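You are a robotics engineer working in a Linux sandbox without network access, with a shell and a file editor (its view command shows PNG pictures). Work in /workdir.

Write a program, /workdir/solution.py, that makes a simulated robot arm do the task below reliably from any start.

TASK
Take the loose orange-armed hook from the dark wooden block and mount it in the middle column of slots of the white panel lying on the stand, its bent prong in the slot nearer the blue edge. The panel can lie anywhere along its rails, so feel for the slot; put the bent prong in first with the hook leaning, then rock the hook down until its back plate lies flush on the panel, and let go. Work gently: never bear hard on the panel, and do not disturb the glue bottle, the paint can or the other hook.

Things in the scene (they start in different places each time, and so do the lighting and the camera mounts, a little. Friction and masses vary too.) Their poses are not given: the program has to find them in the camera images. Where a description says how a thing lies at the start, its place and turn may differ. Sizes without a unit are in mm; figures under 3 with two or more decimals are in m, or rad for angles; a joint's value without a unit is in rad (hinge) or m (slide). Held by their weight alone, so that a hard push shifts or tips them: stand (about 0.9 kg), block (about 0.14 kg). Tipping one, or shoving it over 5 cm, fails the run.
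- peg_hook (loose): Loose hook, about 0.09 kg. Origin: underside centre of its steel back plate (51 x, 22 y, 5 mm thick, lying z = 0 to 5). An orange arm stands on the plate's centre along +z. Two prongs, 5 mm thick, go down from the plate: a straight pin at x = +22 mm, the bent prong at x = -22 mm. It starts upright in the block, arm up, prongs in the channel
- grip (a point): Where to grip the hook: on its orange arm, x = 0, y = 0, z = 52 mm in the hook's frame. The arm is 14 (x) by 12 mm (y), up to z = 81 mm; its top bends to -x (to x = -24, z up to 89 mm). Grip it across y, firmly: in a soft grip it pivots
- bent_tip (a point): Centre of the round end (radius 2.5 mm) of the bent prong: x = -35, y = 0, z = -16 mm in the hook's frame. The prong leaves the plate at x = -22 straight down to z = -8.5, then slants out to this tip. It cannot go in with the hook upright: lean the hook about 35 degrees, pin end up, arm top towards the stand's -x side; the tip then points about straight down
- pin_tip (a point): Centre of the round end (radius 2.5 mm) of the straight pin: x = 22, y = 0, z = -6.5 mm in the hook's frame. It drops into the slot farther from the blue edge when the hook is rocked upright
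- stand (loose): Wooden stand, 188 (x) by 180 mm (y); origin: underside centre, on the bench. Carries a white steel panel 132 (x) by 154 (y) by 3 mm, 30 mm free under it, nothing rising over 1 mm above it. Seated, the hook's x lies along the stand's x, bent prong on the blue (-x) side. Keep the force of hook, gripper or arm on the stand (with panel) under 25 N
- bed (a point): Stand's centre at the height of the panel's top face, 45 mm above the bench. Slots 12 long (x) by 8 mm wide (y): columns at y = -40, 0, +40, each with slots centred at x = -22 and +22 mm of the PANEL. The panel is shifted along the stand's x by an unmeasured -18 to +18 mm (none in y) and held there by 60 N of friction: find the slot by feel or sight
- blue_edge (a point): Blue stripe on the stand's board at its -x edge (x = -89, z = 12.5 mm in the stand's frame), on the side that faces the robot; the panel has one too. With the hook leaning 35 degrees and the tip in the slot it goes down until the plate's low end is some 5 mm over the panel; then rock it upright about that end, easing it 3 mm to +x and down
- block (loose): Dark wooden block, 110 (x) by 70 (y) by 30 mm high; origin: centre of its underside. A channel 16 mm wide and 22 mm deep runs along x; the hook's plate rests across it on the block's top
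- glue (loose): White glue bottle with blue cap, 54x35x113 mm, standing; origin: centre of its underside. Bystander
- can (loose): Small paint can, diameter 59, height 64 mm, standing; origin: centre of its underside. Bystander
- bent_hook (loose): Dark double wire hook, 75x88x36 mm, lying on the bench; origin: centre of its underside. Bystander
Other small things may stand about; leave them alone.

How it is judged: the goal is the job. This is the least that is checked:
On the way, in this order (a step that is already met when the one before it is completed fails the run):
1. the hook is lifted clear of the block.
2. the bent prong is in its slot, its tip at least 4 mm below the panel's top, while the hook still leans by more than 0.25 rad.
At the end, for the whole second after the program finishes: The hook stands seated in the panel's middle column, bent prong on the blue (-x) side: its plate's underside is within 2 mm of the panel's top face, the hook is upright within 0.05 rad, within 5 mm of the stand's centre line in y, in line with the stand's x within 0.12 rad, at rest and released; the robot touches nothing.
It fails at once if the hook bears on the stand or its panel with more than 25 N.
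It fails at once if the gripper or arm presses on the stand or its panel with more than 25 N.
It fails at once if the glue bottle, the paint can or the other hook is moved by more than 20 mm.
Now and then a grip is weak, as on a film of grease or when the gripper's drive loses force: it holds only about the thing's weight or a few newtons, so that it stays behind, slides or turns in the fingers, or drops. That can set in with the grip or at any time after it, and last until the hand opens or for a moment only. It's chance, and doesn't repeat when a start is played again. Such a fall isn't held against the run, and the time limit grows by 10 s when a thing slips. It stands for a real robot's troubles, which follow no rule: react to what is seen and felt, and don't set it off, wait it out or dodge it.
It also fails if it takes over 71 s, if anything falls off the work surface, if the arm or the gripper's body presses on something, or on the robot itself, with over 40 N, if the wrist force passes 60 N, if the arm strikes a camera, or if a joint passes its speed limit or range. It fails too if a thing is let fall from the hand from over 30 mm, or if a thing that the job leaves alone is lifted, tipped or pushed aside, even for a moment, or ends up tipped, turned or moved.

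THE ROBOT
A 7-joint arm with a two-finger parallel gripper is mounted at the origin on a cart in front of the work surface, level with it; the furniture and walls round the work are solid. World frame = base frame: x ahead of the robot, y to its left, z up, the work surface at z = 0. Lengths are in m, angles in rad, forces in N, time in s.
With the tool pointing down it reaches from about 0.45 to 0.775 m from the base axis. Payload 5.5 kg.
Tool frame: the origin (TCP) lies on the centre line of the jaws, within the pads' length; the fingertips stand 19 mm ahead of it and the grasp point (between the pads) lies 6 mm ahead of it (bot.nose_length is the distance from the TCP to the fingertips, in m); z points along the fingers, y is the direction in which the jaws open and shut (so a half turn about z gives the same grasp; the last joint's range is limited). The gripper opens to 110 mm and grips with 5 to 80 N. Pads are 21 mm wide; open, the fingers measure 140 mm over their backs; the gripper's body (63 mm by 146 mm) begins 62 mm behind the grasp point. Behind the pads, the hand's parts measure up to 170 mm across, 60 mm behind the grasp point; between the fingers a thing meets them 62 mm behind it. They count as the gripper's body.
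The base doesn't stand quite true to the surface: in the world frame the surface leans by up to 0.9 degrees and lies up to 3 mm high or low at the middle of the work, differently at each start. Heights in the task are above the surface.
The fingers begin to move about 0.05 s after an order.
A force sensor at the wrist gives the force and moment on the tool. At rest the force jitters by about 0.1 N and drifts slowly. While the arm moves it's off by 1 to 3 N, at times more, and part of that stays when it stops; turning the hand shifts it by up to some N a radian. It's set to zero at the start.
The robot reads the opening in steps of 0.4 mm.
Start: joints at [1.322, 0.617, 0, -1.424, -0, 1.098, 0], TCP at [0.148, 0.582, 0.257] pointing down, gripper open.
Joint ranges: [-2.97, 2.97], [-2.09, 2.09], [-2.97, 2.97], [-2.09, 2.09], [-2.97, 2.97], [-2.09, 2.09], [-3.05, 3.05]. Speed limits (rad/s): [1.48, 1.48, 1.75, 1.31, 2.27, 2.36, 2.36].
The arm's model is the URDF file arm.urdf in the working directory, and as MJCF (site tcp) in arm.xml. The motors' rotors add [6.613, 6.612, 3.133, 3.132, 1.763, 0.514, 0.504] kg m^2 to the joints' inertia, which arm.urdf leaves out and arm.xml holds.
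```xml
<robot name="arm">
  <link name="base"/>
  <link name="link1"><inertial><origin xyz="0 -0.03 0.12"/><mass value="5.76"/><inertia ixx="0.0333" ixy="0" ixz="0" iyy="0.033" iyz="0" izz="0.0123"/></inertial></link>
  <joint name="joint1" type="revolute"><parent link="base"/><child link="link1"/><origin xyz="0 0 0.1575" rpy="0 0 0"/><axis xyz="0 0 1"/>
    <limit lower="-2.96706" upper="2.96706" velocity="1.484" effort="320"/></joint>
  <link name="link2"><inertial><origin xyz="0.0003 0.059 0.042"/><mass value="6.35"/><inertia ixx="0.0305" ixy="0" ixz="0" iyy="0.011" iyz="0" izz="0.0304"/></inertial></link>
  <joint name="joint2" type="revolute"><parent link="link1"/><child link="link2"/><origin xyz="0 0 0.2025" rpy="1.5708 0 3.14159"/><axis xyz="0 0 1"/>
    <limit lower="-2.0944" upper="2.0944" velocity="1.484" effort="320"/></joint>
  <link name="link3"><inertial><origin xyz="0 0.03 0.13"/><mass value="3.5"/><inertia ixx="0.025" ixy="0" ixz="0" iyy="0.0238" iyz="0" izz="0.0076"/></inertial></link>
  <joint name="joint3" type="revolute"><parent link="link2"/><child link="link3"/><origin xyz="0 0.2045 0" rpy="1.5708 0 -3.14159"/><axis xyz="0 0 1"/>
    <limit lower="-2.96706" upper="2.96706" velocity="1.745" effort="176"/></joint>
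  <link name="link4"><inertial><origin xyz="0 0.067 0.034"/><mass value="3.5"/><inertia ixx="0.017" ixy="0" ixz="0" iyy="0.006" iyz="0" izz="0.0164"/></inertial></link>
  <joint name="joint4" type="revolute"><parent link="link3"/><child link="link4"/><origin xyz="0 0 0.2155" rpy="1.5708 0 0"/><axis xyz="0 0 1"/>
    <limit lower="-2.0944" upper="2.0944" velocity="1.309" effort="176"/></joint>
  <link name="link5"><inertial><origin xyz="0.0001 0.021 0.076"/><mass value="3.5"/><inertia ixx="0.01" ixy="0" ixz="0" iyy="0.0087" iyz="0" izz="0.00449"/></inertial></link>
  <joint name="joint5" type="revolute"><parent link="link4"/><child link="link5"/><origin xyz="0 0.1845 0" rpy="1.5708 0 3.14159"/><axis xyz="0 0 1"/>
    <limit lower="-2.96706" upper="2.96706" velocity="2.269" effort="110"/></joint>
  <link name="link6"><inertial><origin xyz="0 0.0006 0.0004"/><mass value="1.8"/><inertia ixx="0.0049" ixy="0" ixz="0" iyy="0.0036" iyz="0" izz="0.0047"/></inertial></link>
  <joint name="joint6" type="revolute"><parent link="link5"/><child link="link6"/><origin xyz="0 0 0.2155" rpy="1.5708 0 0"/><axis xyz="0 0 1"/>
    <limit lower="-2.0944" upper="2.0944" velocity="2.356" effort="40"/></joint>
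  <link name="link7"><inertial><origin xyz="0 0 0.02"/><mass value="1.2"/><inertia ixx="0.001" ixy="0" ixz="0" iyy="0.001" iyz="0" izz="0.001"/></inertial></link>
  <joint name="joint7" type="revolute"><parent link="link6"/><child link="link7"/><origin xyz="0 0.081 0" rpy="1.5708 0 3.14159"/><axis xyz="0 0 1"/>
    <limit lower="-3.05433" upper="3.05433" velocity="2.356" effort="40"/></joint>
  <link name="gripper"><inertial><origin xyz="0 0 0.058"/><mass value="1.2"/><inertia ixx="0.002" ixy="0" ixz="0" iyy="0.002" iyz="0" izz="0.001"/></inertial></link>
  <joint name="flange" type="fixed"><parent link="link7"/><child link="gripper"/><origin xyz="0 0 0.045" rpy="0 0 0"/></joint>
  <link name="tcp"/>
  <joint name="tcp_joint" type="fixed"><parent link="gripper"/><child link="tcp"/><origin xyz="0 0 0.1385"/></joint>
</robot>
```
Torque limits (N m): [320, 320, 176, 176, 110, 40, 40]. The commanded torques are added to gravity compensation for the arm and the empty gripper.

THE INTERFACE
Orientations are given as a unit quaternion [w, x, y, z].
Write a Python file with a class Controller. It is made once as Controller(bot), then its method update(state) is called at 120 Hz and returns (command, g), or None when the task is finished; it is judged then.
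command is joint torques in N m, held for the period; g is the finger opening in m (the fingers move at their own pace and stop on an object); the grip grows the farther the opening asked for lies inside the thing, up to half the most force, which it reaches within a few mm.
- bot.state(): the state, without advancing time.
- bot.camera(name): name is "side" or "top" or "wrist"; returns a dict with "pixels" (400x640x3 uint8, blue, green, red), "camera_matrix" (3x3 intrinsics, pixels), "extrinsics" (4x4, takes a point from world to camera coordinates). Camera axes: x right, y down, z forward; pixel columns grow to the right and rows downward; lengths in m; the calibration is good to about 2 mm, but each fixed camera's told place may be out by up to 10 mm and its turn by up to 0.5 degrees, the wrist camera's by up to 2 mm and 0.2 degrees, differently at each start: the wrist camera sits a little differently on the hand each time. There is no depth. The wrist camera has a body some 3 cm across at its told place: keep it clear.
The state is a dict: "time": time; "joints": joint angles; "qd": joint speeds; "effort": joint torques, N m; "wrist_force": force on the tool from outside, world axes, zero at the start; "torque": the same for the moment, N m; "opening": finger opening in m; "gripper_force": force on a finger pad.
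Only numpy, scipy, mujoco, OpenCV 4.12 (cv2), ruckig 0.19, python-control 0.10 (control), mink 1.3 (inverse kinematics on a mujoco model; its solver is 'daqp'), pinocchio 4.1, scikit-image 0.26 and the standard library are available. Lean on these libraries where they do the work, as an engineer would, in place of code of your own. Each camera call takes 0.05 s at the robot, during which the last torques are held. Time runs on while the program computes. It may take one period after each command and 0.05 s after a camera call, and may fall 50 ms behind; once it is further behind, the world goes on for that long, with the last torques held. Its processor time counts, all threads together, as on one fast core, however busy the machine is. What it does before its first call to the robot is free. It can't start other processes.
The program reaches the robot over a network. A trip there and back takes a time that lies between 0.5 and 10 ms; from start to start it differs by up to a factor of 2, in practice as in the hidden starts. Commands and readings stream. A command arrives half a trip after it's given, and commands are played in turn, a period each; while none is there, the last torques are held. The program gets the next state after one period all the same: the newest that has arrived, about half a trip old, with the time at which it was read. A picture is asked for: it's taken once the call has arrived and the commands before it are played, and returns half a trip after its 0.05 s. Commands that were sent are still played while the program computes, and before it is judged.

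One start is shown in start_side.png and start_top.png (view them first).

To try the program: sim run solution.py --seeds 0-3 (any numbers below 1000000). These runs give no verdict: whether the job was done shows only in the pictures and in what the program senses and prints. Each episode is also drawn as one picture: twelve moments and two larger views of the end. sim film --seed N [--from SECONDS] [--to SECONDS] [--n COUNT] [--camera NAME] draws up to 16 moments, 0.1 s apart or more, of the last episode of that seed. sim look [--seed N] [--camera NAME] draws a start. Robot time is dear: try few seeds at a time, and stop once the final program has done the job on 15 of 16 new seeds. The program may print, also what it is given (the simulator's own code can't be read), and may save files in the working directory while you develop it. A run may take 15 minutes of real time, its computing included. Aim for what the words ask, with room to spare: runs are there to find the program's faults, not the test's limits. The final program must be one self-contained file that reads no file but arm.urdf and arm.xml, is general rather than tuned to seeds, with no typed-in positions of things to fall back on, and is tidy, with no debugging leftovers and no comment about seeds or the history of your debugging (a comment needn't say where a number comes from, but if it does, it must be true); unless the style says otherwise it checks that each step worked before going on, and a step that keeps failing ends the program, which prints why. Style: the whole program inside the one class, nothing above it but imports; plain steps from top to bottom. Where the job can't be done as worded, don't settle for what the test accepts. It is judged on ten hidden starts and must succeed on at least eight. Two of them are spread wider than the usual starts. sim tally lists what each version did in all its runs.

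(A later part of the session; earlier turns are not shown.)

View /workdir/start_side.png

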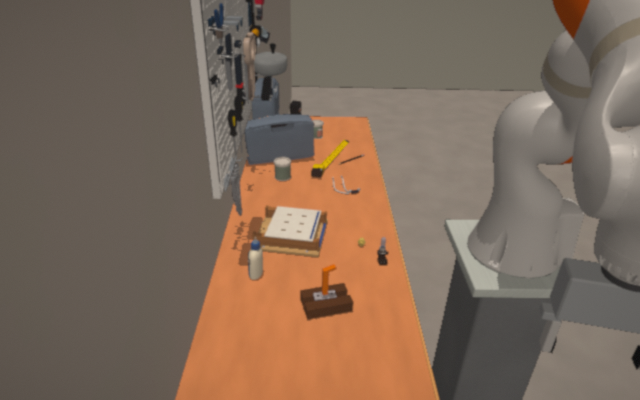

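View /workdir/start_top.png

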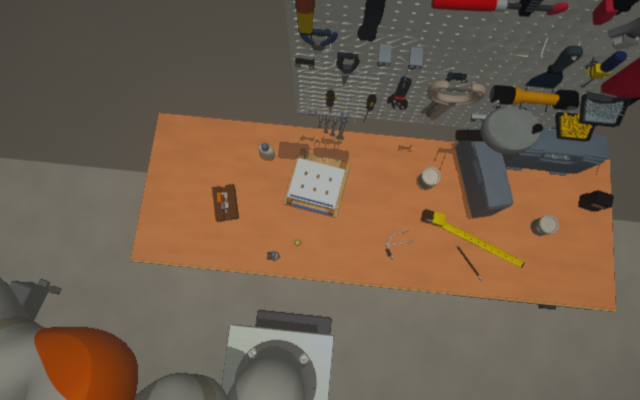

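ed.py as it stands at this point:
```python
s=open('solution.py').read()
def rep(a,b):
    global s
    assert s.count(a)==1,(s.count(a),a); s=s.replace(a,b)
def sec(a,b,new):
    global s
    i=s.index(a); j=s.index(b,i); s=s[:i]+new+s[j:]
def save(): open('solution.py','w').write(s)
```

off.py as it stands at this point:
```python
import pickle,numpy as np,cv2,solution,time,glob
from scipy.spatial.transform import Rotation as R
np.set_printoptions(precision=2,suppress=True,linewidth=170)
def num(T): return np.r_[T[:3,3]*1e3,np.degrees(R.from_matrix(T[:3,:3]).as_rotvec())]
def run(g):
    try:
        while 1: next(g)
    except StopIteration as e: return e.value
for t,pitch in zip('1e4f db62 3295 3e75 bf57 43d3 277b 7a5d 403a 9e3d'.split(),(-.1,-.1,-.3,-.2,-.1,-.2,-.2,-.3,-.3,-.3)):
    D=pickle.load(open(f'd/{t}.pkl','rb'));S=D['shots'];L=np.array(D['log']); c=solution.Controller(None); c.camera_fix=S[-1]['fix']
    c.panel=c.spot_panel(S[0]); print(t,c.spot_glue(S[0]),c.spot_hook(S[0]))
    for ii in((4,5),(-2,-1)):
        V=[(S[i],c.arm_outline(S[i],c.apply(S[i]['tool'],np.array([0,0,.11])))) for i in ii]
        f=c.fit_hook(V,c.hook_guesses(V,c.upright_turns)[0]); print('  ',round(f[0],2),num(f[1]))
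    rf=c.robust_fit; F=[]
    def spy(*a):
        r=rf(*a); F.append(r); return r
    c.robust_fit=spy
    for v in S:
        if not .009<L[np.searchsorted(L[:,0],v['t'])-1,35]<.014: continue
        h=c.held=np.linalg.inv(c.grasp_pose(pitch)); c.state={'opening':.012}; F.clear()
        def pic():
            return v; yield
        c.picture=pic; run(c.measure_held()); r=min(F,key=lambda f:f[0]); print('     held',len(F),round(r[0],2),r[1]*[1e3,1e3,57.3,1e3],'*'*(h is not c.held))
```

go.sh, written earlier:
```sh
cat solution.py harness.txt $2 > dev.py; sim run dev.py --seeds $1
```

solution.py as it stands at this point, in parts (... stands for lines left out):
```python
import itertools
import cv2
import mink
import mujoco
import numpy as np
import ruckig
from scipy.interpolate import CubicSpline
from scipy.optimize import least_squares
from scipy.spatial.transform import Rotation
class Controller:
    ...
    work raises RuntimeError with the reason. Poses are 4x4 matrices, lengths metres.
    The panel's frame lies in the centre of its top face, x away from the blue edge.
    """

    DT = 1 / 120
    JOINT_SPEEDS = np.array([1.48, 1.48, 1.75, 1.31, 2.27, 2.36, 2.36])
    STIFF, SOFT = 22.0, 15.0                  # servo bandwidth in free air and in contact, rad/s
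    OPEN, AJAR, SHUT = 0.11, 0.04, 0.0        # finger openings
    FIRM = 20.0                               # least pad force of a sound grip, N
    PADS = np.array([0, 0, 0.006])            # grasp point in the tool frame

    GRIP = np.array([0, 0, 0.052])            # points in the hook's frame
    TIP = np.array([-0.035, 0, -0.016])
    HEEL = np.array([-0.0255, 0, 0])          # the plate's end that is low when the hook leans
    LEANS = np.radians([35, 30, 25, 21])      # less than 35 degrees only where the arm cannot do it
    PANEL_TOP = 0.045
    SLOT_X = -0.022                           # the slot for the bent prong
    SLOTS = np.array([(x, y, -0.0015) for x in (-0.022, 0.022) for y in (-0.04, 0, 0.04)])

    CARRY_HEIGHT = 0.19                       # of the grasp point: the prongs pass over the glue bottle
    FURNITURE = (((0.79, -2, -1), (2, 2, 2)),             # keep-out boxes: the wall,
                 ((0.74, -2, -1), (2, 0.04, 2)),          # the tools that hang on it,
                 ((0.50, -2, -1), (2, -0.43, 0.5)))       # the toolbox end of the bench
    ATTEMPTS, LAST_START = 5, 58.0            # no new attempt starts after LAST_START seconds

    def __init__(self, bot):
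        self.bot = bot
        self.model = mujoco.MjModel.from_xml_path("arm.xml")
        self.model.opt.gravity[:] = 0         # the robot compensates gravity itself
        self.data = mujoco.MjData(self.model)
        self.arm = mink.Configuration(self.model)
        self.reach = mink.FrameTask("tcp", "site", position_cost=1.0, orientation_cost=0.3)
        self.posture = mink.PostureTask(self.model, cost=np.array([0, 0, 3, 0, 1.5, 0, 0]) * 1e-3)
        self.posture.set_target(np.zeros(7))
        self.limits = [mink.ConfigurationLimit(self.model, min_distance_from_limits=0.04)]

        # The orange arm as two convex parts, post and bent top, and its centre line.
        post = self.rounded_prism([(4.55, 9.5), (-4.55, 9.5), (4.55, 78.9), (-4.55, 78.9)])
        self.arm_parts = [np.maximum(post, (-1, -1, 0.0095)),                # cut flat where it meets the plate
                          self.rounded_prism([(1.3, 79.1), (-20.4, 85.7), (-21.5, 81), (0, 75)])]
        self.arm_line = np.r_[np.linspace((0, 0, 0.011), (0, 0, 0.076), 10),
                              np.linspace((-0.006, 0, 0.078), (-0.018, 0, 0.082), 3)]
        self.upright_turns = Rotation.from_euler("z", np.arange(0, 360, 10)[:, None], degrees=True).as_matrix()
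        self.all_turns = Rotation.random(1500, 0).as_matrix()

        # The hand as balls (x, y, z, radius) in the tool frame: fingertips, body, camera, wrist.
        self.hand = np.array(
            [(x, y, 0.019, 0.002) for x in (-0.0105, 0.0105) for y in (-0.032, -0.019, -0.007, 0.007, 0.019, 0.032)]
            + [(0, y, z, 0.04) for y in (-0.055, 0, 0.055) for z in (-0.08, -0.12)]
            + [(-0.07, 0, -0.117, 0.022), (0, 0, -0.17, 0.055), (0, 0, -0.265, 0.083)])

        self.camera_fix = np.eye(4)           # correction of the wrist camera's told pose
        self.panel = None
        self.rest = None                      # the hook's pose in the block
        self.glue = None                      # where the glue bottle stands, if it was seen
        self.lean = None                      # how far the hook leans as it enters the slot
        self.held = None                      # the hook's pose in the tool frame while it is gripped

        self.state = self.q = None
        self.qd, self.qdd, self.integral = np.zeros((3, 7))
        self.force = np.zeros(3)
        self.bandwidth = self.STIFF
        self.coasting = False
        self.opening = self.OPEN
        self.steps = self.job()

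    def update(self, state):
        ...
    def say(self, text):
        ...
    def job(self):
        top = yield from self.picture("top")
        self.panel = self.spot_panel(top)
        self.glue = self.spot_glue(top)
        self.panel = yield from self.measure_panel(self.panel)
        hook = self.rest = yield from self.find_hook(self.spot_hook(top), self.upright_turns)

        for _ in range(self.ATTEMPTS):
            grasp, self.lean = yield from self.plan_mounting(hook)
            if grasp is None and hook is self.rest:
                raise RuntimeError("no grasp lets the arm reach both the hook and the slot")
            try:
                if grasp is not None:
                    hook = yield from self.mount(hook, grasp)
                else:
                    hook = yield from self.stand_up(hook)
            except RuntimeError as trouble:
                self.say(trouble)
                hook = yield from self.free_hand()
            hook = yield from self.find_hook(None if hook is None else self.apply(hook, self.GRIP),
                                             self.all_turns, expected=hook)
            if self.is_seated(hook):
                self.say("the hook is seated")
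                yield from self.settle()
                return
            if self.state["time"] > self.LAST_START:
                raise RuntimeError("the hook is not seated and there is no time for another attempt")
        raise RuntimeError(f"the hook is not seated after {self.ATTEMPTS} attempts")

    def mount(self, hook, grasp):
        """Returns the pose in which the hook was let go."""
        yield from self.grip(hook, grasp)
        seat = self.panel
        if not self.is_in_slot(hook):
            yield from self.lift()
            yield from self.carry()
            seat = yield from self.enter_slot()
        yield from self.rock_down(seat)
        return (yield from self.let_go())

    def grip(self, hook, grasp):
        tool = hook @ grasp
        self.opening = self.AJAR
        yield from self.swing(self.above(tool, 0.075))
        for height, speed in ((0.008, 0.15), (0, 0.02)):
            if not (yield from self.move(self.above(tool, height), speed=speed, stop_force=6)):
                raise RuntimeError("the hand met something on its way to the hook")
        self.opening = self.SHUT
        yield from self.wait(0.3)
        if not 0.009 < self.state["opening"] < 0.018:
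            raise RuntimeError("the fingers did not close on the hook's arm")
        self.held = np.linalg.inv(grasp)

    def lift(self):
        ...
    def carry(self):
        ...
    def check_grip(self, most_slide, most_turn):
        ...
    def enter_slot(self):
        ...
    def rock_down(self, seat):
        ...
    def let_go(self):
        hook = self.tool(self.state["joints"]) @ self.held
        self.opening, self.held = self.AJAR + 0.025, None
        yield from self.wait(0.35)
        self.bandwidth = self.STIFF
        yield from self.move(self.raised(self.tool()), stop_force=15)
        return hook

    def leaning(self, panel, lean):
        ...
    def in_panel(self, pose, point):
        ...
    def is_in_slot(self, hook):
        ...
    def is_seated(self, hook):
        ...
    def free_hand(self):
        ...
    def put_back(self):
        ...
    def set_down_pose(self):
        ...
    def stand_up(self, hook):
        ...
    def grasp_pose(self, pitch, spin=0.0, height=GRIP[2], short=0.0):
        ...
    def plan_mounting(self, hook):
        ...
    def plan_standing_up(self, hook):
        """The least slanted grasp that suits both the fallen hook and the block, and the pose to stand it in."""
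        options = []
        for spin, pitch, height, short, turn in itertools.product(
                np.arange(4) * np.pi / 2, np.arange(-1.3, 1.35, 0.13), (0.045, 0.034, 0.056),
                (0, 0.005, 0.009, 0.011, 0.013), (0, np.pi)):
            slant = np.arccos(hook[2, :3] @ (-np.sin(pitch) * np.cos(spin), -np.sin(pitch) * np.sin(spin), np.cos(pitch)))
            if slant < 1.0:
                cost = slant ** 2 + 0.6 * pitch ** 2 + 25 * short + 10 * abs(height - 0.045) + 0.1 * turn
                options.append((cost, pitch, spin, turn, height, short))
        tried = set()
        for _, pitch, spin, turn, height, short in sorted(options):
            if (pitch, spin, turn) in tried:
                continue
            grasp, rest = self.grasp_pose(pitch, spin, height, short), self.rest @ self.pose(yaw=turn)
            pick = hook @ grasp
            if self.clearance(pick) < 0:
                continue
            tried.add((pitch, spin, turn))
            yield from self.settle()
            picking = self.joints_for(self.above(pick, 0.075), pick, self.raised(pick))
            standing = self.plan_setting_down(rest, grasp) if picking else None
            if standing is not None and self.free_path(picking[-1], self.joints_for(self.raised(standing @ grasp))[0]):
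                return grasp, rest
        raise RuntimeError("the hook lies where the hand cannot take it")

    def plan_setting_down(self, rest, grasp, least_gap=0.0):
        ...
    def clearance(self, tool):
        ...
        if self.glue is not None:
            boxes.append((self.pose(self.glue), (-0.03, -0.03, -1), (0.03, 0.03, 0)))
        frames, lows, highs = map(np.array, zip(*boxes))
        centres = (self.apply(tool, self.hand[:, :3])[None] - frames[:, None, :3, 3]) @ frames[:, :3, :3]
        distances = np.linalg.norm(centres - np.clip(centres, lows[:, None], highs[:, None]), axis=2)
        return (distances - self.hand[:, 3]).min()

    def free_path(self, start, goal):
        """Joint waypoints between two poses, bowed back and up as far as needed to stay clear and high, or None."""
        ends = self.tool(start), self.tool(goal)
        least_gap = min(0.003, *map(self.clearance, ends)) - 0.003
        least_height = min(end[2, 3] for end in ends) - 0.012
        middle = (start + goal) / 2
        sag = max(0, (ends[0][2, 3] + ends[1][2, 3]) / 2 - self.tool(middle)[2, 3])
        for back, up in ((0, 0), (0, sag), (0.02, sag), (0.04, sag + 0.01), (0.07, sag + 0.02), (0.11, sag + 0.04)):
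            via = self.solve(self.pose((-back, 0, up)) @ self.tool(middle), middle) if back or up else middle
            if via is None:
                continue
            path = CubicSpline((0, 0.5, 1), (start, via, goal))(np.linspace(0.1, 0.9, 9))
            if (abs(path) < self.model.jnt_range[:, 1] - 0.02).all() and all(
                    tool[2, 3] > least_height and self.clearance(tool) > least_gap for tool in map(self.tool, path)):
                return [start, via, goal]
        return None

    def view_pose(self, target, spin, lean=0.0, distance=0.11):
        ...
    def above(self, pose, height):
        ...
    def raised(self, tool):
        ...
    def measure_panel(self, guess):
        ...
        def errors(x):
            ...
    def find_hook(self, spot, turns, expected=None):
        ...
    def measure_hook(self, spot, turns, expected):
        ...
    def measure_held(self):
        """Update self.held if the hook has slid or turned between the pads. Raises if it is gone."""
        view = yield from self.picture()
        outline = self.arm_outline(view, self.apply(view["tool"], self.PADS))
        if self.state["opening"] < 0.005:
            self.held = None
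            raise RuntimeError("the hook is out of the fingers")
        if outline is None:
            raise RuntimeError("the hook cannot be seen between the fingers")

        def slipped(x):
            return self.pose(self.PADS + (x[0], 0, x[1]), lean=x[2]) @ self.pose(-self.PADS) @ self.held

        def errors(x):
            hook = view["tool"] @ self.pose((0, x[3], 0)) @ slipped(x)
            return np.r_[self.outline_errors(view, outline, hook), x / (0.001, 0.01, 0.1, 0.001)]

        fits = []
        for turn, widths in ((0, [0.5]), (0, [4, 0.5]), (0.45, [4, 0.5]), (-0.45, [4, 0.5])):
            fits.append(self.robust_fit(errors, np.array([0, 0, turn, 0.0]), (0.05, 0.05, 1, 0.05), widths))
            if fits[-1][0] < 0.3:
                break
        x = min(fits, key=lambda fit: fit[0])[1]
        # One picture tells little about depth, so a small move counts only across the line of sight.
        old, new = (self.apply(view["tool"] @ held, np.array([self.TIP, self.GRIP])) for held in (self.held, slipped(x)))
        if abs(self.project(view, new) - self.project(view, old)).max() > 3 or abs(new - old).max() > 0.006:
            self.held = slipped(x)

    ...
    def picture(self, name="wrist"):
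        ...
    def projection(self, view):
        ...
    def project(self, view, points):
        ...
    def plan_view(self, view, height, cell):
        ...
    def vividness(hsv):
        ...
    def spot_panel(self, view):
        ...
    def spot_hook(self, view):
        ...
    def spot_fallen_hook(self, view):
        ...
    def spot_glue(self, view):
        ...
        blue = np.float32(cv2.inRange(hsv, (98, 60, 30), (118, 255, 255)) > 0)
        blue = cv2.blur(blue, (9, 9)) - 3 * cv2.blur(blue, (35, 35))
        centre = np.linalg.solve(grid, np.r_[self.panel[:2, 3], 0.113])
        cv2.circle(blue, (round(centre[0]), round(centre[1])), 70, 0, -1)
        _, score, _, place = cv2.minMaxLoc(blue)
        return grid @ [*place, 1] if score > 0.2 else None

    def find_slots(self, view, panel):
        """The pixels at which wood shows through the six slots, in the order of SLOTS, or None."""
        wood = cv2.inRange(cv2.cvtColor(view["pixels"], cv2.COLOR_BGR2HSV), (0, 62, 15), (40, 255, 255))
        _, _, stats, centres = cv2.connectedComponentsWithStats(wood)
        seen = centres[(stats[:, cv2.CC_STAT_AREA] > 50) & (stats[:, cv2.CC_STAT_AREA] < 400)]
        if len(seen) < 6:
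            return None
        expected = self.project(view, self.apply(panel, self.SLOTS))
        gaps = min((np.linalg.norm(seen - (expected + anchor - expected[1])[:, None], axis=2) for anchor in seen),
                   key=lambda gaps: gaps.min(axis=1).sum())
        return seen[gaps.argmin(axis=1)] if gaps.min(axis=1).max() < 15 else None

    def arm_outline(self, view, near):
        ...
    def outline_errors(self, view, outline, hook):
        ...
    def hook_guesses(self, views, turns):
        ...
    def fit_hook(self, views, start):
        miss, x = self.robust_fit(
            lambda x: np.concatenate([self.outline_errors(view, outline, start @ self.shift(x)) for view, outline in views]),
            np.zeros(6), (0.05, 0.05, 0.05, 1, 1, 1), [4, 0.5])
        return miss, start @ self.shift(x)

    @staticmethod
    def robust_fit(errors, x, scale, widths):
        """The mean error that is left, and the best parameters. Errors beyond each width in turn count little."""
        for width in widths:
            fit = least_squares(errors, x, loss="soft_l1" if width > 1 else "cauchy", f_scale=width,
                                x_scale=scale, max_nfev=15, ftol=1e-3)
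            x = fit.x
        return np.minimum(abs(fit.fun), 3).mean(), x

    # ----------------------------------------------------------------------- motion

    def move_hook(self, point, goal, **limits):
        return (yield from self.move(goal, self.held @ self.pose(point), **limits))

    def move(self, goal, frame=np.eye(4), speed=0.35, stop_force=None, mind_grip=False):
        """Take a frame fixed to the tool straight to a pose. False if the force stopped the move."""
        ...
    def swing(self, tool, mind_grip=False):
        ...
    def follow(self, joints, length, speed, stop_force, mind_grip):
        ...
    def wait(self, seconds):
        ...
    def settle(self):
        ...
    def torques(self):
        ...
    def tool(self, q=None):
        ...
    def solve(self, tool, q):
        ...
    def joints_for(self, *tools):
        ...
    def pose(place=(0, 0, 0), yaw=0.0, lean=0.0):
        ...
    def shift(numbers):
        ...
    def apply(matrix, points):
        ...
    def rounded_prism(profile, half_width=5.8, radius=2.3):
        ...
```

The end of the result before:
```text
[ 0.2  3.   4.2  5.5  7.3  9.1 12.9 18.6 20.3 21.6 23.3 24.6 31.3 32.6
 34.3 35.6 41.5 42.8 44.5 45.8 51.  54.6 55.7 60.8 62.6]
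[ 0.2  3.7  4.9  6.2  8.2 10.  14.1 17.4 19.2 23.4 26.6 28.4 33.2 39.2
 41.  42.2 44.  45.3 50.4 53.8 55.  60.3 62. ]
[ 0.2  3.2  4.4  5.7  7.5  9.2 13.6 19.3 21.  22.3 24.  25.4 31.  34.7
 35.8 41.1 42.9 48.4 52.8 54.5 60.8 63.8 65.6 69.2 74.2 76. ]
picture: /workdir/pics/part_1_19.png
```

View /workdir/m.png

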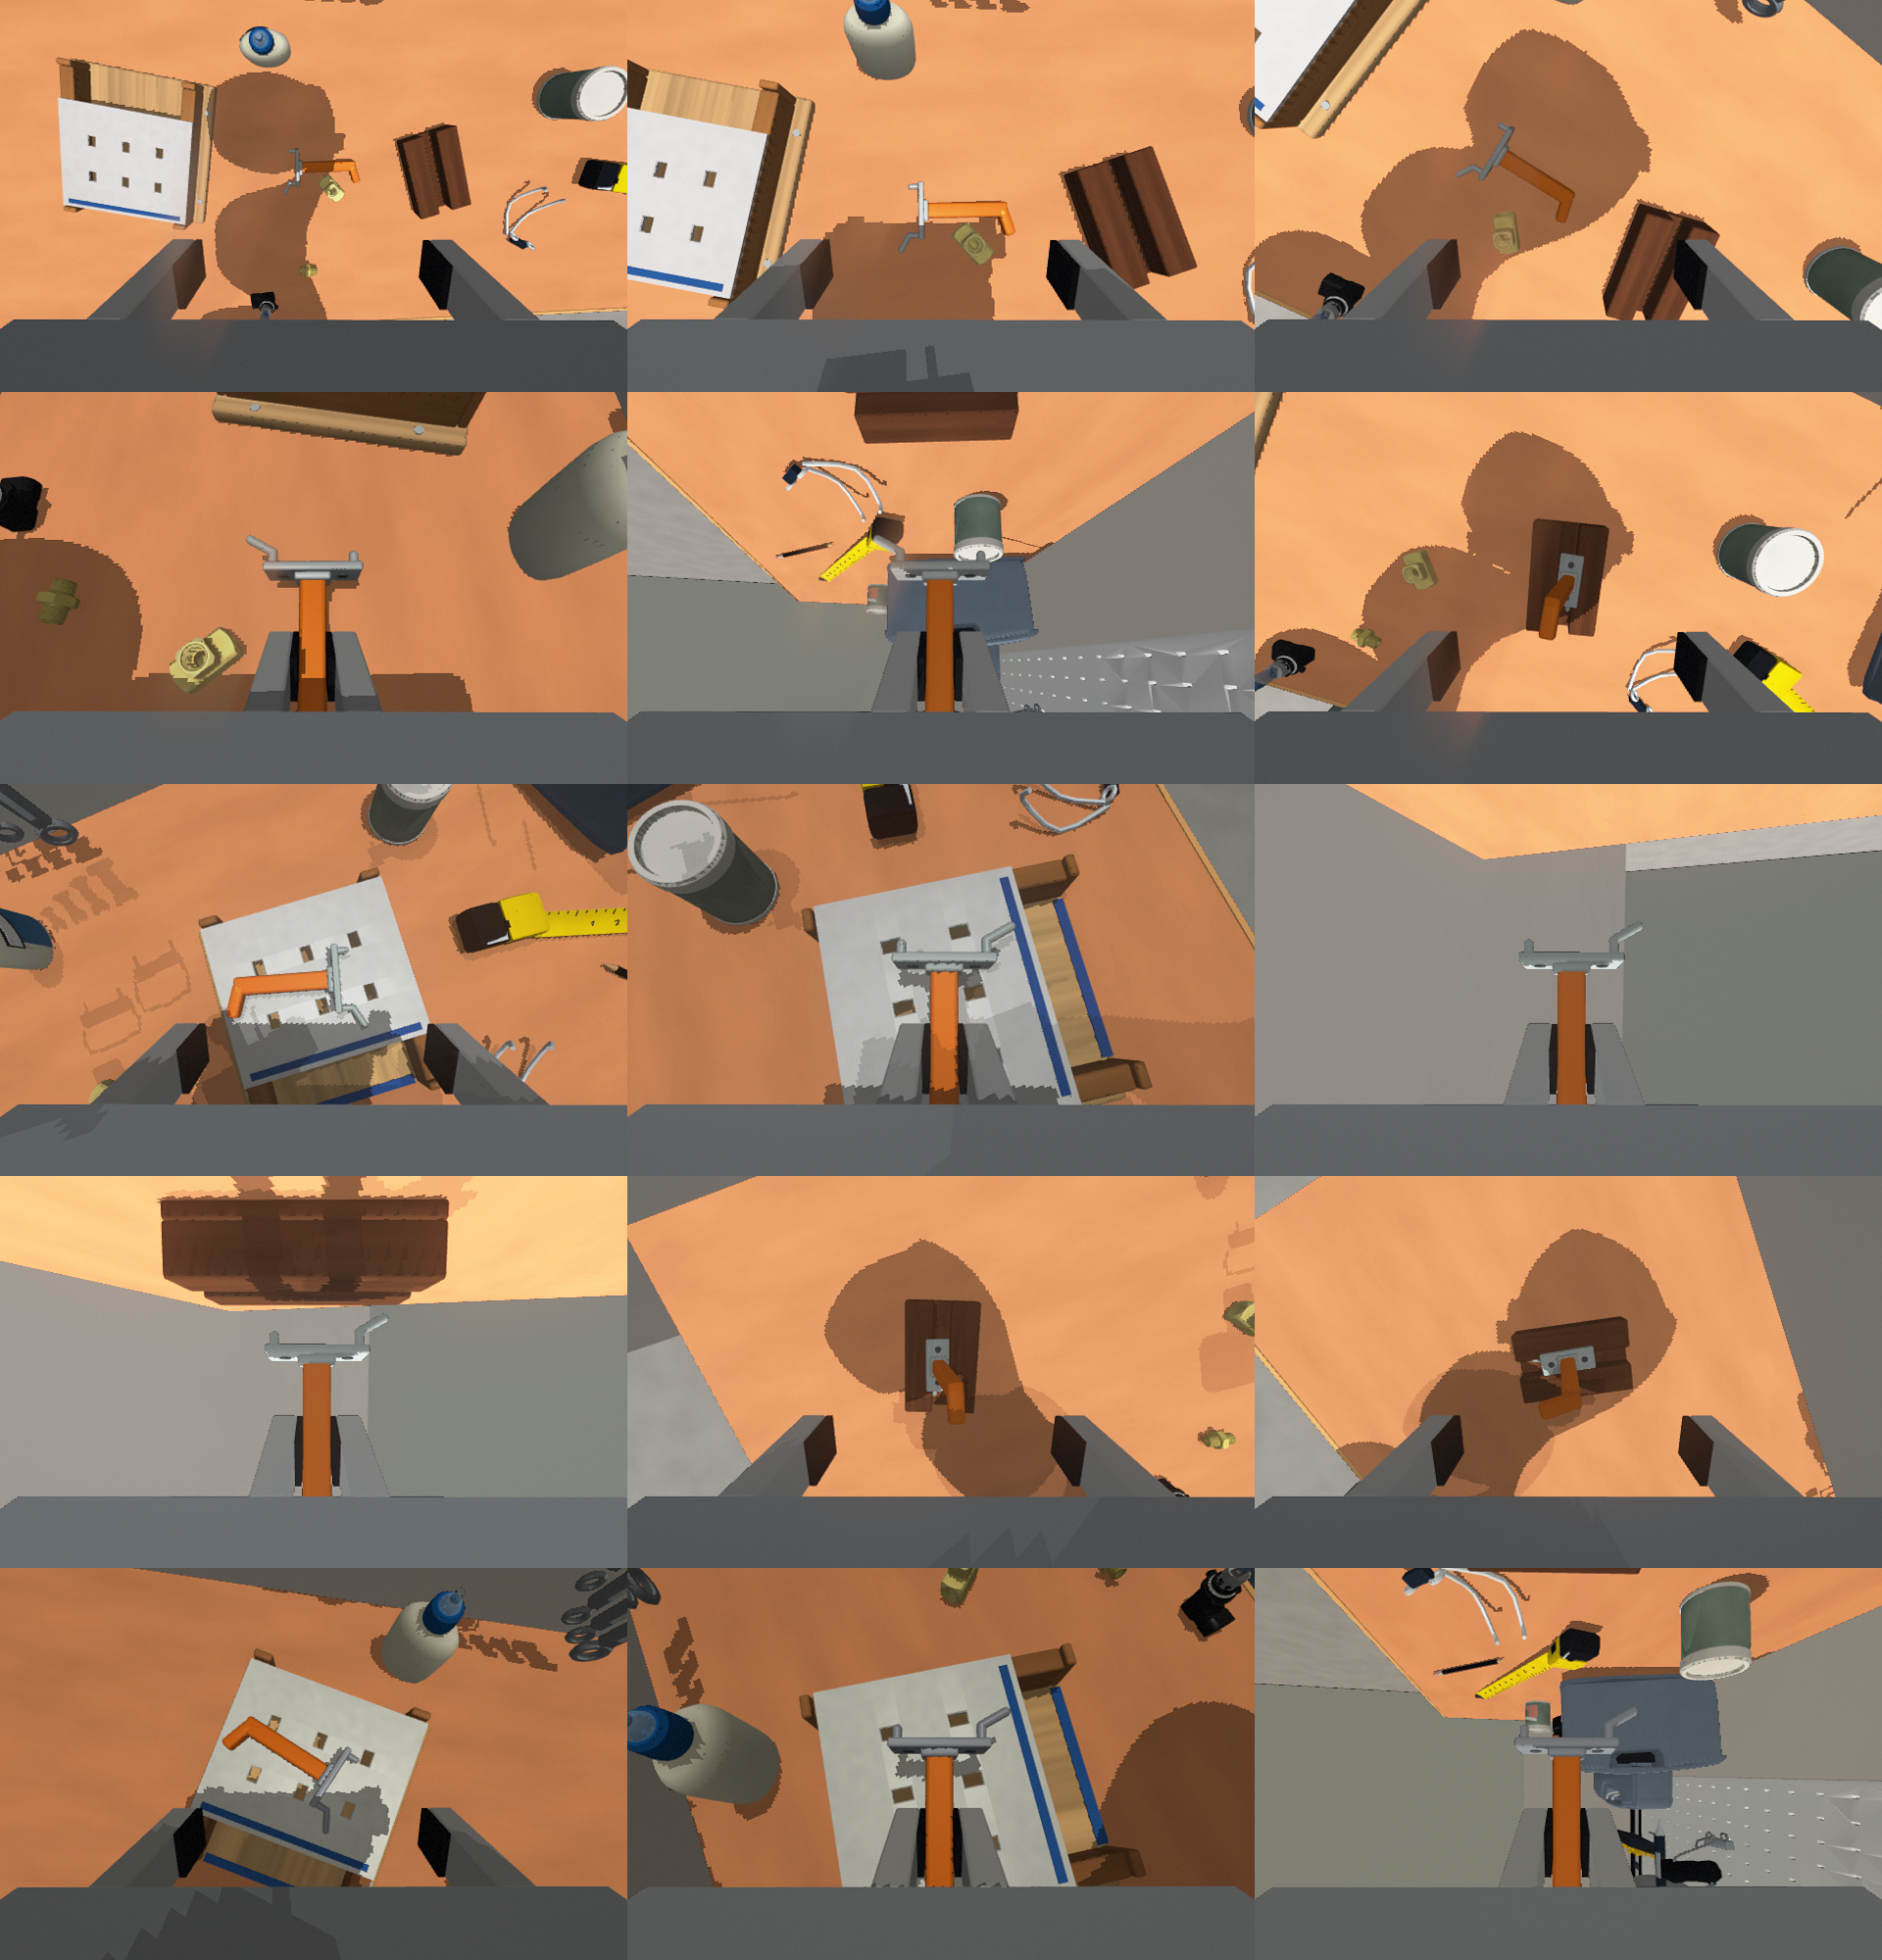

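```bash
cd /workdir; python - <<'E'
from ed import *
rep("0.11, 0.04, 0.0        #","0.11, 0.032, 0.0       #")
rep("self.AJAR + 0.025, None","2 * self.AJAR, None")
rep("((0.008, 0.15), (0, 0.02))","((0.03, 0.15), (0, 0.03))")
sec("    ATTEMPTS, LAST_START","\n    def __init__","    ATTEMPTS, RESEATINGS = 6, 2\n")
rep("        self.lean = None ","        self.clutter = None                   # (x, y) of the small things that stand about\n        self.lean = None ")
sec("        self.panel = self.spot_panel(top)","    def mount(",'''        self.panel = rough = self.spot_panel(top)
        self.glue = self.spot_glue(top)
        self.panel = yield from self.measure_panel(rough)
        hook = self.rest = yield from self.find_hook(self.spot_hook(top), self.upright_turns)
        self.clutter = self.spot_clutter(top, rough)

        reseatings = 0
        for _ in range(self.ATTEMPTS):
            grasp, self.lean = yield from self.plan_mounting(hook)
            if grasp is None and hook is self.rest:
                raise RuntimeError("no grasp lets the arm reach both the hook and the slot")
            try:
                hook = yield from self.stand_up(hook) if grasp is None else self.mount(hook, grasp)
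            except RuntimeError as trouble:
                self.say(trouble)
                hook = yield from self.free_hand()
            hook = yield from self.find_hook(None if hook is None else self.apply(hook, self.GRIP),
                                             self.all_turns, expected=hook)
            if self.is_seated(hook):
                self.say("the hook is seated")
                yield from self.settle()
                return
            reseatings += self.is_in_slot(hook)
            if reseatings > self.RESEATINGS:
                raise RuntimeError("the bent prong is in its slot, but the plate will not lie flush")
        raise RuntimeError(f"the hook is not seated after {self.ATTEMPTS} attempts")

''')
rep("            if self.clearance(pick) < 0:\n","            if self.clearance(pick) < 0 or self.meets_clutter(pick):\n")
rep("(0.045, 0.034, 0.056),","(0.045, 0.035, 0.055, 0.026),")
rep("    def free_path(",'''    def meets_clutter(self, tool):
        """Whether the hand touches one of the small things, all taken to be as tall as the paint can."""
        centres = self.apply(tool, self.hand[:, :3])
        sideways = np.linalg.norm(centres[:, None, :2] - self.clutter, axis=2).min(axis=1, initial=1)
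        return (np.hypot(sideways, np.maximum(centres[:, 2] - 0.065, 0)) < self.hand[:, 3] + 0.005).any()

    def free_path(''')
rep("    def find_slots(",'''    def spot_clutter(self, view, rough):
        """Places off the stand and the block that are not wood-coloured. The panel shows the camera's error."""
        hsv, grid = self.plan_view(view, 0.015, 0.004)
        hue, saturation, _ = np.median(hsv, axis=(0, 1))
        rows, columns = np.nonzero((hsv[..., 0] > hue + 5) | (hsv[..., 1] < 0.5 * saturation))
        places = np.c_[columns, rows, np.ones(len(rows))] @ grid.T + (self.panel - rough)[:3, 3]
        for frame, half in ((self.panel, (0.115, 0.095)), (self.rest, (0.06, 0.04))):
            places = places[(abs(self.apply(np.linalg.inv(frame), places)[:, :2]) > half).any(axis=1)]
        return places[:, :2]

    def find_slots(''')
sec("        def slipped(x):","        x = min(fits",'''        # A slip is a slide across and along the arm, and a turn about the point between the pads.
        pivot = self.apply(self.held, np.array([0, 0, self.apply(np.linalg.inv(self.held), self.PADS)[2]]))
        along = self.held[:3, 2]
        across = np.cross((0, 1, 0), along)

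        def slipped(x):
            return self.pose(pivot + x[0] * across + x[1] * along, lean=x[2]) @ self.pose(-pivot) @ self.held

        def errors(x):
            return self.outline_errors(view, outline, view["tool"] @ self.pose((0, x[3], 0)) @ slipped(x))

        fits = []
        for turn, widths in ((0, [0.5]), (0, [10, 0.5]), (0.45, [10, 0.5]), (-0.45, [10, 0.5])):
            fits.append(self.robust_fit(errors, np.array([0, 0, turn, 0.0]), np.array([0.0015, 0.015, 0.2, 0.001]), widths))
            if fits[-1][0] < 0.3:
                break
''')
rep("np.zeros(6), (0.05, 0.05, 0.05, 1, 1, 1), [4, 0.5])","np.zeros(6), np.array([0.1, 0.1, 0.1, 2, 2, 2]), [10, 0.5])")
sec("    def robust_fit","    # ----------------------------------------------------------------------- motion",'''    def robust_fit(errors, x, spread, widths):
        """The mean error that is left, and the best parameters, which are expected within their spread of zero.

        Errors beyond each of the widths in turn count little.
        """
        for width in widths:
            x = least_squares(lambda x: np.r_[width * np.arctan(errors(x) / width), x / spread], x,
                              x_scale=spread, max_nfev=15, ftol=1e-3).x
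        return np.minimum(abs(errors(x)), 3).mean(), x

''')
save()
E
cat > off2.py <<'E'
import pickle,numpy as np,cv2,solution,time
from scipy.spatial.transform import Rotation as R
np.set_printoptions(precision=2,suppress=True,linewidth=170)
def num(T): return np.r_[T[:3,3]*1e3,np.degrees(R.from_matrix(T[:3,:3]).as_rotvec())]
def run(g):
    try:
        while 1: next(g)
    except StopIteration as e: return e.value
o=[]
for t,ii,hh,cfg in(('b5cf',(9,10,11),(20,21,22),(1.04,np.pi/2,.045,.013)),('7a5d',(15,16,17),(18,19,20),(1.17,np.pi/2,.045,.011)),('bf57',(9,10,11),(12,13,14),(1.17,np.pi/2,.045,.011)),('277b',(9,10,11),(12,13,14),(1.17,np.pi/2,.045,.011))):
    S=pickle.load(open(f'd/{t}.pkl','rb'))['shots']; c=solution.Controller(None); c.camera_fix=S[-1]['fix']
    V=[(S[i],c.arm_outline(S[i],c.apply(S[i]['tool'],np.array([0,0,.12])))) for i in ii]
    t0=time.time();F=[c.fit_hook(V,s) for s in c.hook_guesses(V,c.all_turns)]; H=min(F,key=lambda f:f[0])[1]; print(t,np.array([f[0] for f in F]),num(H),time.time()-t0)
    c.panel=r=c.spot_panel(S[0]); c.rest=c.pose(c.spot_hook(S[0])); cl=c.spot_clutter(S[0],r); im=S[0]['pixels'].copy()
    for p in c.project(S[0],np.c_[cl,np.full(len(cl),.015)]).astype(int): im[p[1],p[0]]=(255,0,255)
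    o.append(cv2.resize(im[100:300,100:500],None,fx=2,fy=2))
    if t=='b5cf': continue
    h0=np.linalg.inv(S[hh[0]]['tool'])@c.pose((0,0,.02))@H
    for i in hh:
        c.held=h0; c.state={'opening':.012}; rf=solution.Controller.robust_fit; G=[]
        def spy(*a): G.append(rf(*a)); return G[-1]
        def pic():
            return S[i]; yield
        c.robust_fit=spy; c.picture=pic; run(c.measure_held()); r=min(G,key=lambda f:f[0]); print('   ',len(G),round(r[0],2),r[1]*[1e3,1e3,57.3,1e3],c.held is not h0)
cv2.imwrite('m.png',np.vstack([np.hstack(o[:2]),np.hstack(o[2:])]))
E
python off2.py
sed -i "s/'1e4f db62 3295 3e75 bf57 43d3 277b 7a5d 403a 9e3d'.split(),(.*)):/'1e4f db62 3295 3e75 43d3 403a 9e3d 3718'.split(),(-.1,-.1,-.3,-.2,-.2,-.35,-.2,-.4)):/" off.py; python off.py | awk '{printf "%s |", $0} /^[0-9a-f]/{print ""}' | tr -s ' '
```

View /workdir/m.png

```text
b5cf [0.27 0.27 0.27 0.27 0.27 0.27 0.27 0.27 0.27 0.27 0.27 0.27] [577.14 -10.41  12.67  93.83  -1.41  -1.3 ] 1.4608485698699951
7a5d [0.25 0.25 0.25 0.25 0.25 0.25 0.25 0.25 0.25 0.25 0.25 0.25] [ 556.27 -280.03   56.22  -92.52   17.69  -15.38] 1.4216179847717285
    4 0.52 [-1.4  -0.14  0.99 -0.01] False
    1 0.26 [-1.04 -0.37  5.28  0.07] True
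    1 0.26 [-1.01 -0.36  5.2   0.06] True
bf57 [0.19 0.19 0.19 0.19 0.19 0.19 0.19 0.19 0.19 0.19 0.19 0.19] [629.24  80.8   57.72 -91.86  20.76 -17.64] 1.2698984146118164
    1 0.26 [-1.34 -0.48  2.06 -0.08] False
    1 0.23 [-0.99 -0.58  5.37 -0.01] True
    1 0.23 [-0.98 -0.56  4.95  0.  ] True
277b [0.26 0.26 0.26 0.26 0.26 0.26 0.26 0.26 0.26 0.26 0.26 0.26] [556.49 115.13  11.62 -94.23  -8.11  12.28] 1.1768150329589844
    1 0.28 [-1.61 -0.63 -0.49 -0.19] False
    1 0.25 [-0.69 -0.53  3.82 -0.  ] True
    1 0.25 [-0.68 -0.49  3.75 -0.01] False
1e4f [0.72 0.03 0.11] [0.56 0.12 0.08] |
 0.24 [576.09 105.16 29.09 -0.01 0.74 -1.96] | 0.17 [ 603.18 -155.7 43.92 0.17 0.52 15.51] | held 1 0.24 [ 0.66 -0.46 -0.38 0.06] | held 1 0.24 [ 0.77 -0.16 -0.33 0.06] | held 1 0.26 [ 0.74 0.03 -0.12 0.08] | held 4 0.33 [-0.17 -1.66 -0.03 0.04] | held 4 0.42 [ 0.07 -1.08 0.04 0.03] | held 1 0.25 [ 0.66 -0.11 -0.09 0.08] | held 1 0.26 [ 0.76 -0.01 -0.19 0.07] |db62 [0.72 0.04 0.11] [ 0.5 -0.07 0.08] |
 0.35 [501.9 -72.17 29.15 0.45 -0.22 -14.72] | 0.16 [637.89 197.49 46.87 0.45 -0.17 -13.29] | held 1 0.24 [ 0.84 0.63 -0.47 0.17] | held 1 0.25 [ 0.74 0.38 -0.45 0.15] | held 1 0.27 [ 0.68 0.04 -0.39 0.13] | held 1 0.28 [ 0.2 -1.4 -1. 0.16] | held 1 0.28 [ 0.23 -1.2 -0.9 0.17] | held 1 0.29 [ 0.76 0.21 -0.53 0.14] | held 1 0.27 [ 0.61 -0.14 -0.54 0.1 ] |3295 [0.7 0.02 0.11] [0.49 0.06 0.08] |
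 0.22 [502.88 64.12 27.84 0.28 -0.84 -10.85] | 0.13 [ 566.77 -102.01 42.8 0.3 -1.03 2.4 ] | held 1 0.21 [0.57 0.17 0.47 0.01] | held 1 0.21 [0.61 0.86 1.14 0.02] | held 1 0.21 [0.67 0.1 0.26 0.03] | held 1 0.23 [ 0.52 -0.26 0.09 0.02] | held 1 0.2 [ 0.48 -1.07 -0.69 0.01] | held 1 0.21 [0.68 0.53 0.71 0.02] | held 1 0.21 [0.63 0.57 0.82 0.03] |3e75 [0.69 0.02 0.11] [ 0.6 -0.07 0.08] |
 0.29 [611.34 -69.21 28.84 0.82 0.31 -23.99] | 0.14 [614.03 279.7 48.39 0.64 -0.04 8.79] | held 1 0.21 [ 0.43 -0.53 -0.23 0.02] | held 1 0.21 [ 0.42 -0.82 -0.45 0.02] | held 1 0.22 [ 0.27 -0.74 -0.17 0.01] | held 1 0.21 [-0.09 -1.31 -0.17 -0.01] | held 1 0.23 [-0.02 -1.14 -0.14 0. ] | held 1 0.21 [ 0.37 -0.68 -0.27 0.02] | held 1 0.21 [ 0.32 -0.5 -0.05 0.01] |43d3 [0.67 0.04 0.11] [0.51 0.06 0.08] |
 0.27 [527.64 62.45 26.22 -0.48 -0.09 -13.71] | 0.14 [ 618.16 -120.17 42.49 -0.56 -0.28 13.27] | held 1 0.23 [ 0.41 -0.85 -0.74 0.26] | held 1 0.23 [ 0.05 -1.68 -0.87 0.3 ] | held 1 0.21 [-0.7 -2.76 -0.79 0.27] | held 1 0.2 [-0.7 -2.31 -0.41 0.26] |403a [0.67 0.04 0.11] [ 0.51 -0.15 0.08] |
 0.32 [ 518.53 -152.26 26.11 0.63 0.08 -3.7 ] | 0.27 [535.03 151.85 45.1 0.63 -0.26 -15.05] | held 1 0.25 [-0.23 0.26 2.26 -0.01] * | held 4 0.34 [-0.1 0.19 1.95 -0.02] * | held 1 0.26 [-0.5 -1.58 0.65 -0.09] | held 1 0.27 [-0.51 -1.49 0.79 -0.09] |9e3d [0.71 0.03 0.11] [ 0.49 -0.24 0.08] |
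 0.2 [ 501.16 -228.7 33.76 -0.42 0.07 15.87] | 0.23 [582.27 208.8 45.66 -0.44 -0.12 8.34] | held 1 0.22 [ 0.53 -0.02 0.52 0.24] | held 1 0.26 [ 0.2 -0.24 0.85 0.21] | held 1 0.27 [ 0.19 -0.95 0.35 0.17] | held 1 0.28 [-0.68 -0.62 1.57 0.15] | held 4 0.4 [-0.34 -0.73 0.96 0.11] |3718 [ 0.69 -0.04 0.11] [0.58 0.08 0.08] |
 0.25 [589.36 89. 29.86 -0.39 -0.48 11.85] | 0.17 [ 544.59 -111.56 46.2 -0.49 -0.74 -9.16] | held 1 0.24 [-0.08 -0.2 1.94 -0.03] * | held 1 0.24 [-0.03 -0.37 1.74 -0.04] * | held 1 0.25 [-0.18 -0.43 1.65 -0.07] * | held 1 0.26 [-0.23 0.14 2.49 -0.05] * |
```

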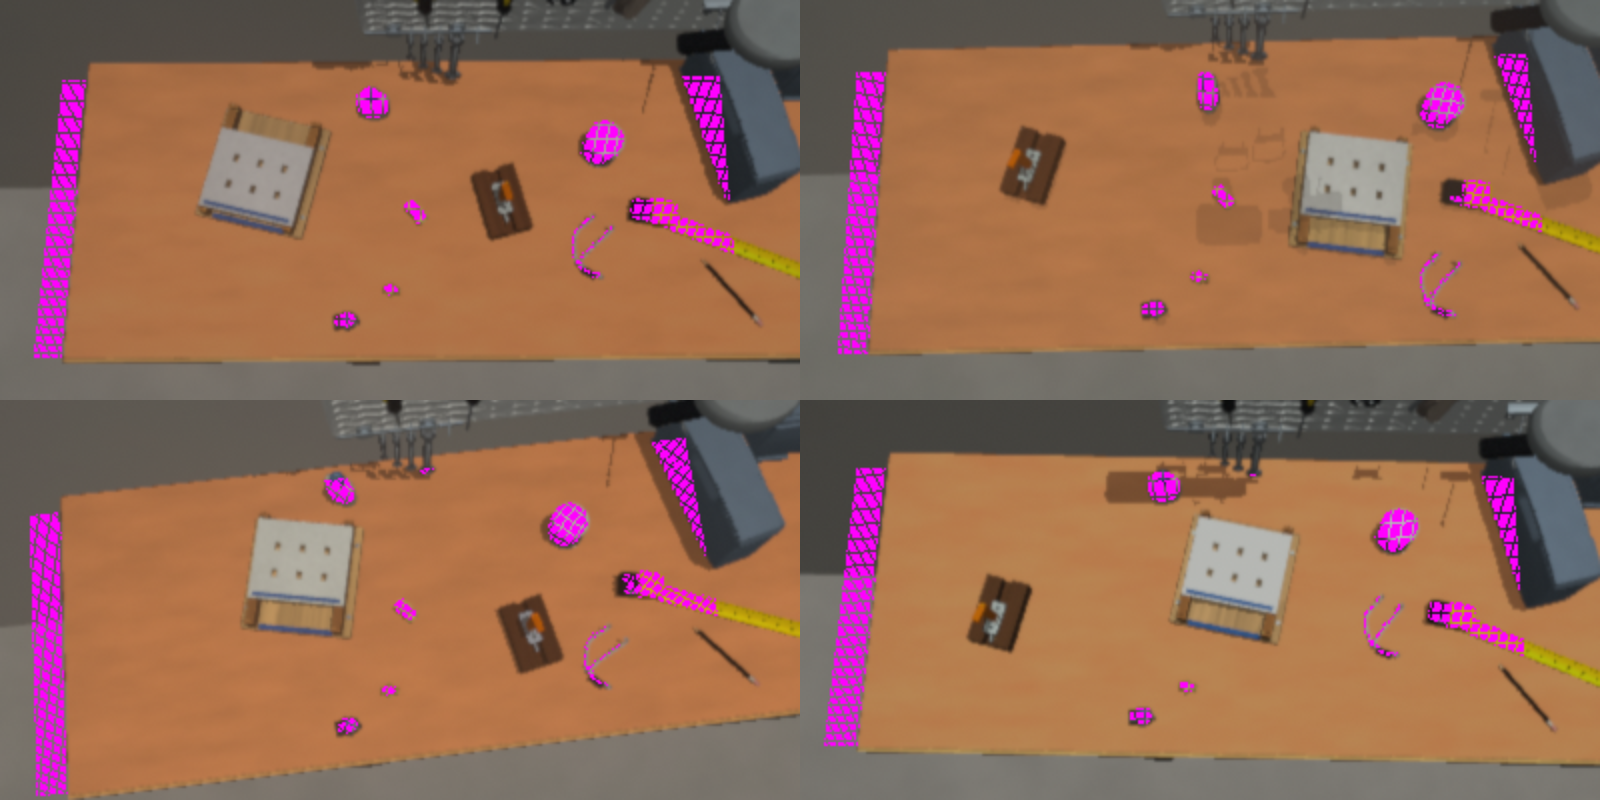

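```bash
cd /workdir; python - <<'E'
from ed import *
sec("        old, new = (self.apply","            self.held = slipped(x)",'''        old, new = (self.apply(view["tool"] @ held, self.arm_line[0]) for held in (self.held, slipped(x)))
        if abs(self.project(view, new) - self.project(view, old)).max() > 3 or np.linalg.norm(new - old) > 0.006:
''')
save()
E
python off2.py | grep -v '\] \['; python off.py | grep -c '\*'
cat > inj.txt <<'E'
    # development tests: keyed by start
    MODE={'43d3':'offy','403a':'yaw','47f8':'slack_swing','8341':'slack_lean','3718':'slack_slot','9e3d':'blip_lean'}
    armed=True; t0=None
    def enter_slot(s):
        m=s.MODE.get(s.tag); true=s.panel
        if m=='offy': s.panel=true@s.pose((.001,-.0042,0))
        if m=='yaw': s.panel=true@s.pose((-.022,0,0),.1)@s.pose((.022,0,0))
        if m=='slack_slot' and s.armed: s.t0=s.state['time']+1.7; s.armed=False
        try: return (yield from Base.enter_slot(s))
        finally: s.panel=true
    def carry(s):
        m=s.MODE.get(s.tag,'')
        if s.armed and m[-5:] in('swing','_lean'): s.t0=s.state['time']+(.6 if m=='slack_swing' else 2.7); s.armed=False
        yield from Base.carry(s)
    _u=update
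    def update(s,st):
        r=s._u(st)
        if r is not None and s.t0 and st['time']>s.t0:
            if s.opening>0 or (s.MODE[s.tag]=='blip_lean' and st['time']>s.t0+.15): s.t0=None
            else: return r[0],(.0126 if s.MODE[s.tag]=='blip_lean' else .01198)
        return r
E
sh go.sh 11,15,16,17,18,20 inj.txt | grep -v drawn | cut -c1-130
```

```text
    4 0.52 [-1.4  -0.14  0.99 -0.01] False
    1 0.26 [-1.04 -0.37  5.28  0.07] False
    1 0.26 [-1.01 -0.36  5.2   0.06] False
    1 0.26 [-1.34 -0.48  2.06 -0.08] False
    1 0.23 [-0.99 -0.58  5.37 -0.01] False
    1 0.23 [-0.98 -0.56  4.95  0.  ] False
    1 0.28 [-1.61 -0.63 -0.49 -0.19] False
    1 0.25 [-0.69 -0.53  3.82 -0.  ] False
    1 0.25 [-0.68 -0.49  3.75 -0.01] False
0
seed 11: ran (32.79 s, 0.68 s of it while the program computed)
  peaks (forces smoothed over 0.04 s; joint_speed as a share of its limit): {'wrist_N': 4.62, 'joint_speed': 0.65}
  printed:
    tag 43d3
      9.3 s    hook [527.7  62.5  26.3  -0.4  -0.1 -13.7] rel [-47.  198.6 -15.   -0.1   0.  -26.5] miss 0.30
      9.4 s    grasp [-0.14  0.   -0.99] [0. 1. 0.] panel [ 617.3 -120.7   42.6   -0.4   -0.    12.8] glue [0.67 0.04 0.11] lean 0
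     20.2 s  the tip met the panel
     31.3 s    hook [ 619.2 -122.1   42.7   -0.5   -0.3   12.8] rel [ 1.5 -1.8  0.1 -0.2 -0.2  0. ] miss 0.14
     31.3 s  the hook is seated
seed 15: ran (37.01 s, 0.54 s of it while the program computed)
  peaks (forces smoothed over 0.04 s; joint_speed as a share of its limit): {'wrist_N': 8.07, 'joint_speed': 0.65}
  printed:
    tag 403a
      8.9 s    hook [ 518.5 -152.3   26.     0.6    0.1   -3.6] rel [  66.6 -297.   -17.4    0.3    0.    12. ] miss 0.26
      9.7 s    grasp [-0.33  0.   -0.94] [0. 1. 0.] panel [534.2 151.6  44.7   0.2   0.1 -15.6] glue [0.67 0.04 0.11] lean 0.61086
     23.6 s  the pin met the panel
     27.1 s  the pin met the panel
     35.6 s    hook [534.7 151.6  44.8   0.6  -0.3 -12.1] rel [ 0.5  0.2  0.1  0.4 -0.4  3.5] miss 0.18
     35.6 s  the hook is seated
seed 16: ran (49.12 s, 0.62 s of it while the program computed)
  peaks (forces smoothed over 0.04 s; joint_speed as a share of its limit): {'wrist_N': 4.81, 'joint_speed': 0.65}
  printed:
    tag 9e3d
      9.2 s    hook [ 501.2 -228.7   34.    -0.4    0.1   15.7] rel [-139.8 -422.   -15.4    0.    -0.4    7.8] miss 0.21
      9.7 s    grasp [-0.22  0.   -0.98] [0. 1. 0.] panel [581.2 208.7  45.1  -0.5   0.4   8. ] glue [0.71 0.03 0.11] lean 0.61086
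     18.0 s  the grip went weak
     18.2 s    held moved [ -9.    0.  -34.2   0.    9.2   0. ] gf 40.0
     20.8 s    held moved [-2.6  0.  -7.9  0.   1.5  0. ] gf 40.0
     28.2 s    hook [ 501.6 -228.8   33.9   -0.5    0.1   15.7] rel [-139.4 -422.1  -15.5   -0.1   -0.3    7.7] miss 0.17
     28.7 s    grasp [-0.22  0.   -0.98] [0. 1. 0.] panel [581.2 208.7  45.1  -0.5   0.4   8. ] glue [0.71 0.03 0.11] lean 0.61086
     47.7 s    hook [582.2 209.1  45.9  -0.4  -0.2   8.3] rel [ 1.   0.2  0.8 -0.  -0.6  0.3] miss 0.25
     47.7 s  the hook is seated
seed 17: ran (47.51 s, 0.77 s of it while the program computed)
  peaks (forces smoothed over 0.04 s; joint_speed as a share of its limit): {'wrist_N': 3.68, 'joint_speed': 0.65}
  printed:
    tag 47f8
      9.0 s    hook [ 599.4 -106.7   30.7    0.6   -0.2    5.9] rel [ -76.7 -294.7  -16.1    0.2    0.2  -11. ] miss 0.25
      9.7 s    grasp [-0.18  0.   -0.98] [0. 1. 0.] panel [587.  197.4  48.9   0.4  -0.4  16.9] glue None lean 0.6108652381980153
     16.4 s  the grip went weak
     26.0 s    hook [ 599.5 -106.7   30.6    0.6   -0.2    5.8] rel [ -76.5 -294.8  -16.2    0.3    0.2  -11.1] miss 0.20
     26.9 s    grasp [-0.18  0.   -0.98] [0. 1. 0.] panel [587.  197.4  48.9   0.4  -0.4  16.9] glue None lean 0.6108652381980153
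     46.0 s    hook [587.7 197.7  49.1   0.5  -0.4  16.9] rel [ 0.8 -0.   0.2  0.2  0.1  0.1] miss 0.13
     46.0 s  the hook is seated
seed 18: ran (59.71 s, 0.57 s of it while the program computed)
  peaks (forces smoothed over 0.04 s; joint_speed as a share of its limit): {'wrist_N': 4.58, 'joint_speed': 0.65}
  printed:
    tag 8341
      9.7 s    hook [452.5 252.1  31.5   0.2  -0.8  -2.8] rel [-45.3 404.  -15.6  -0.1  -0.2 -17.6] miss 0.24
      9.8 s    grasp [-0.14  0.   -0.99] [0. 1. 0.] panel [ 599.5 -126.9   47.3    0.1   -0.6   14.8] glue [0.73 0.03 0.11] lean 0
     13.8 s  the grip went weak
     18.9 s    hook [452.5 252.1  31.5   0.2  -0.9  -2.9] rel [-45.2 404.  -15.6  -0.1  -0.3 -17.8] miss 0.18
     19.1 s    grasp [-0.14  0.   -0.99] [0. 1. 0.] panel [ 599.5 -126.9   47.3    0.1   -0.6   14.8] glue [0.73 0.03 0.11] lean 0
     28.1 s  the grip went weak
     37.8 s    hook [452.4 252.2  31.5   0.2  -0.9  -2.7] rel [-45.3 404.1 -15.6  -0.1  -0.3 -17.5] miss 0.18
     38.0 s    grasp [-0.14  0.   -0.99] [0. 1. 0.] panel [ 599.5 -126.9   47.3    0.1   -0.6   14.8] glue [0.73 0.03 0.11] lean 0
     58.3 s    hook [ 600.  -126.9   47.4    0.    -0.8   14.7] rel [ 0.5 -0.1  0.1 -0.1 -0.1 -0.1] miss 0.17
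     58.3 s  the hook is seated
seed 20: ran (32.57 s, 0.56 s of it while the program computed)
  peaks (forces smoothed over 0.04 s; joint_speed as a share of its limit): {'wrist_N': 3.07, 'joint_speed': 0.65}
  printed:
    tag 3718
      9.2 s    hook [589.3  89.1  29.6  -0.3  -0.5  11.7] rel [  8.9 205.4 -14.5   0.3  -0.4  22. ] miss 0.31
     10.3 s    grasp [-0.41  0.   -0.91] [0. 1. 0.] panel [ 543.9 -111.3   45.9   -0.5   -0.2  -10.3] glue [ 0.69 -0.04  0.11] lea
     31.2 s    hook [ 544.7 -111.4   46.    -0.5   -0.8  -10.2] rel [ 0.8  0.   0.1  0.1 -0.6  0. ] miss 0.17
     31.2 s  the hook is seated
6 run
```

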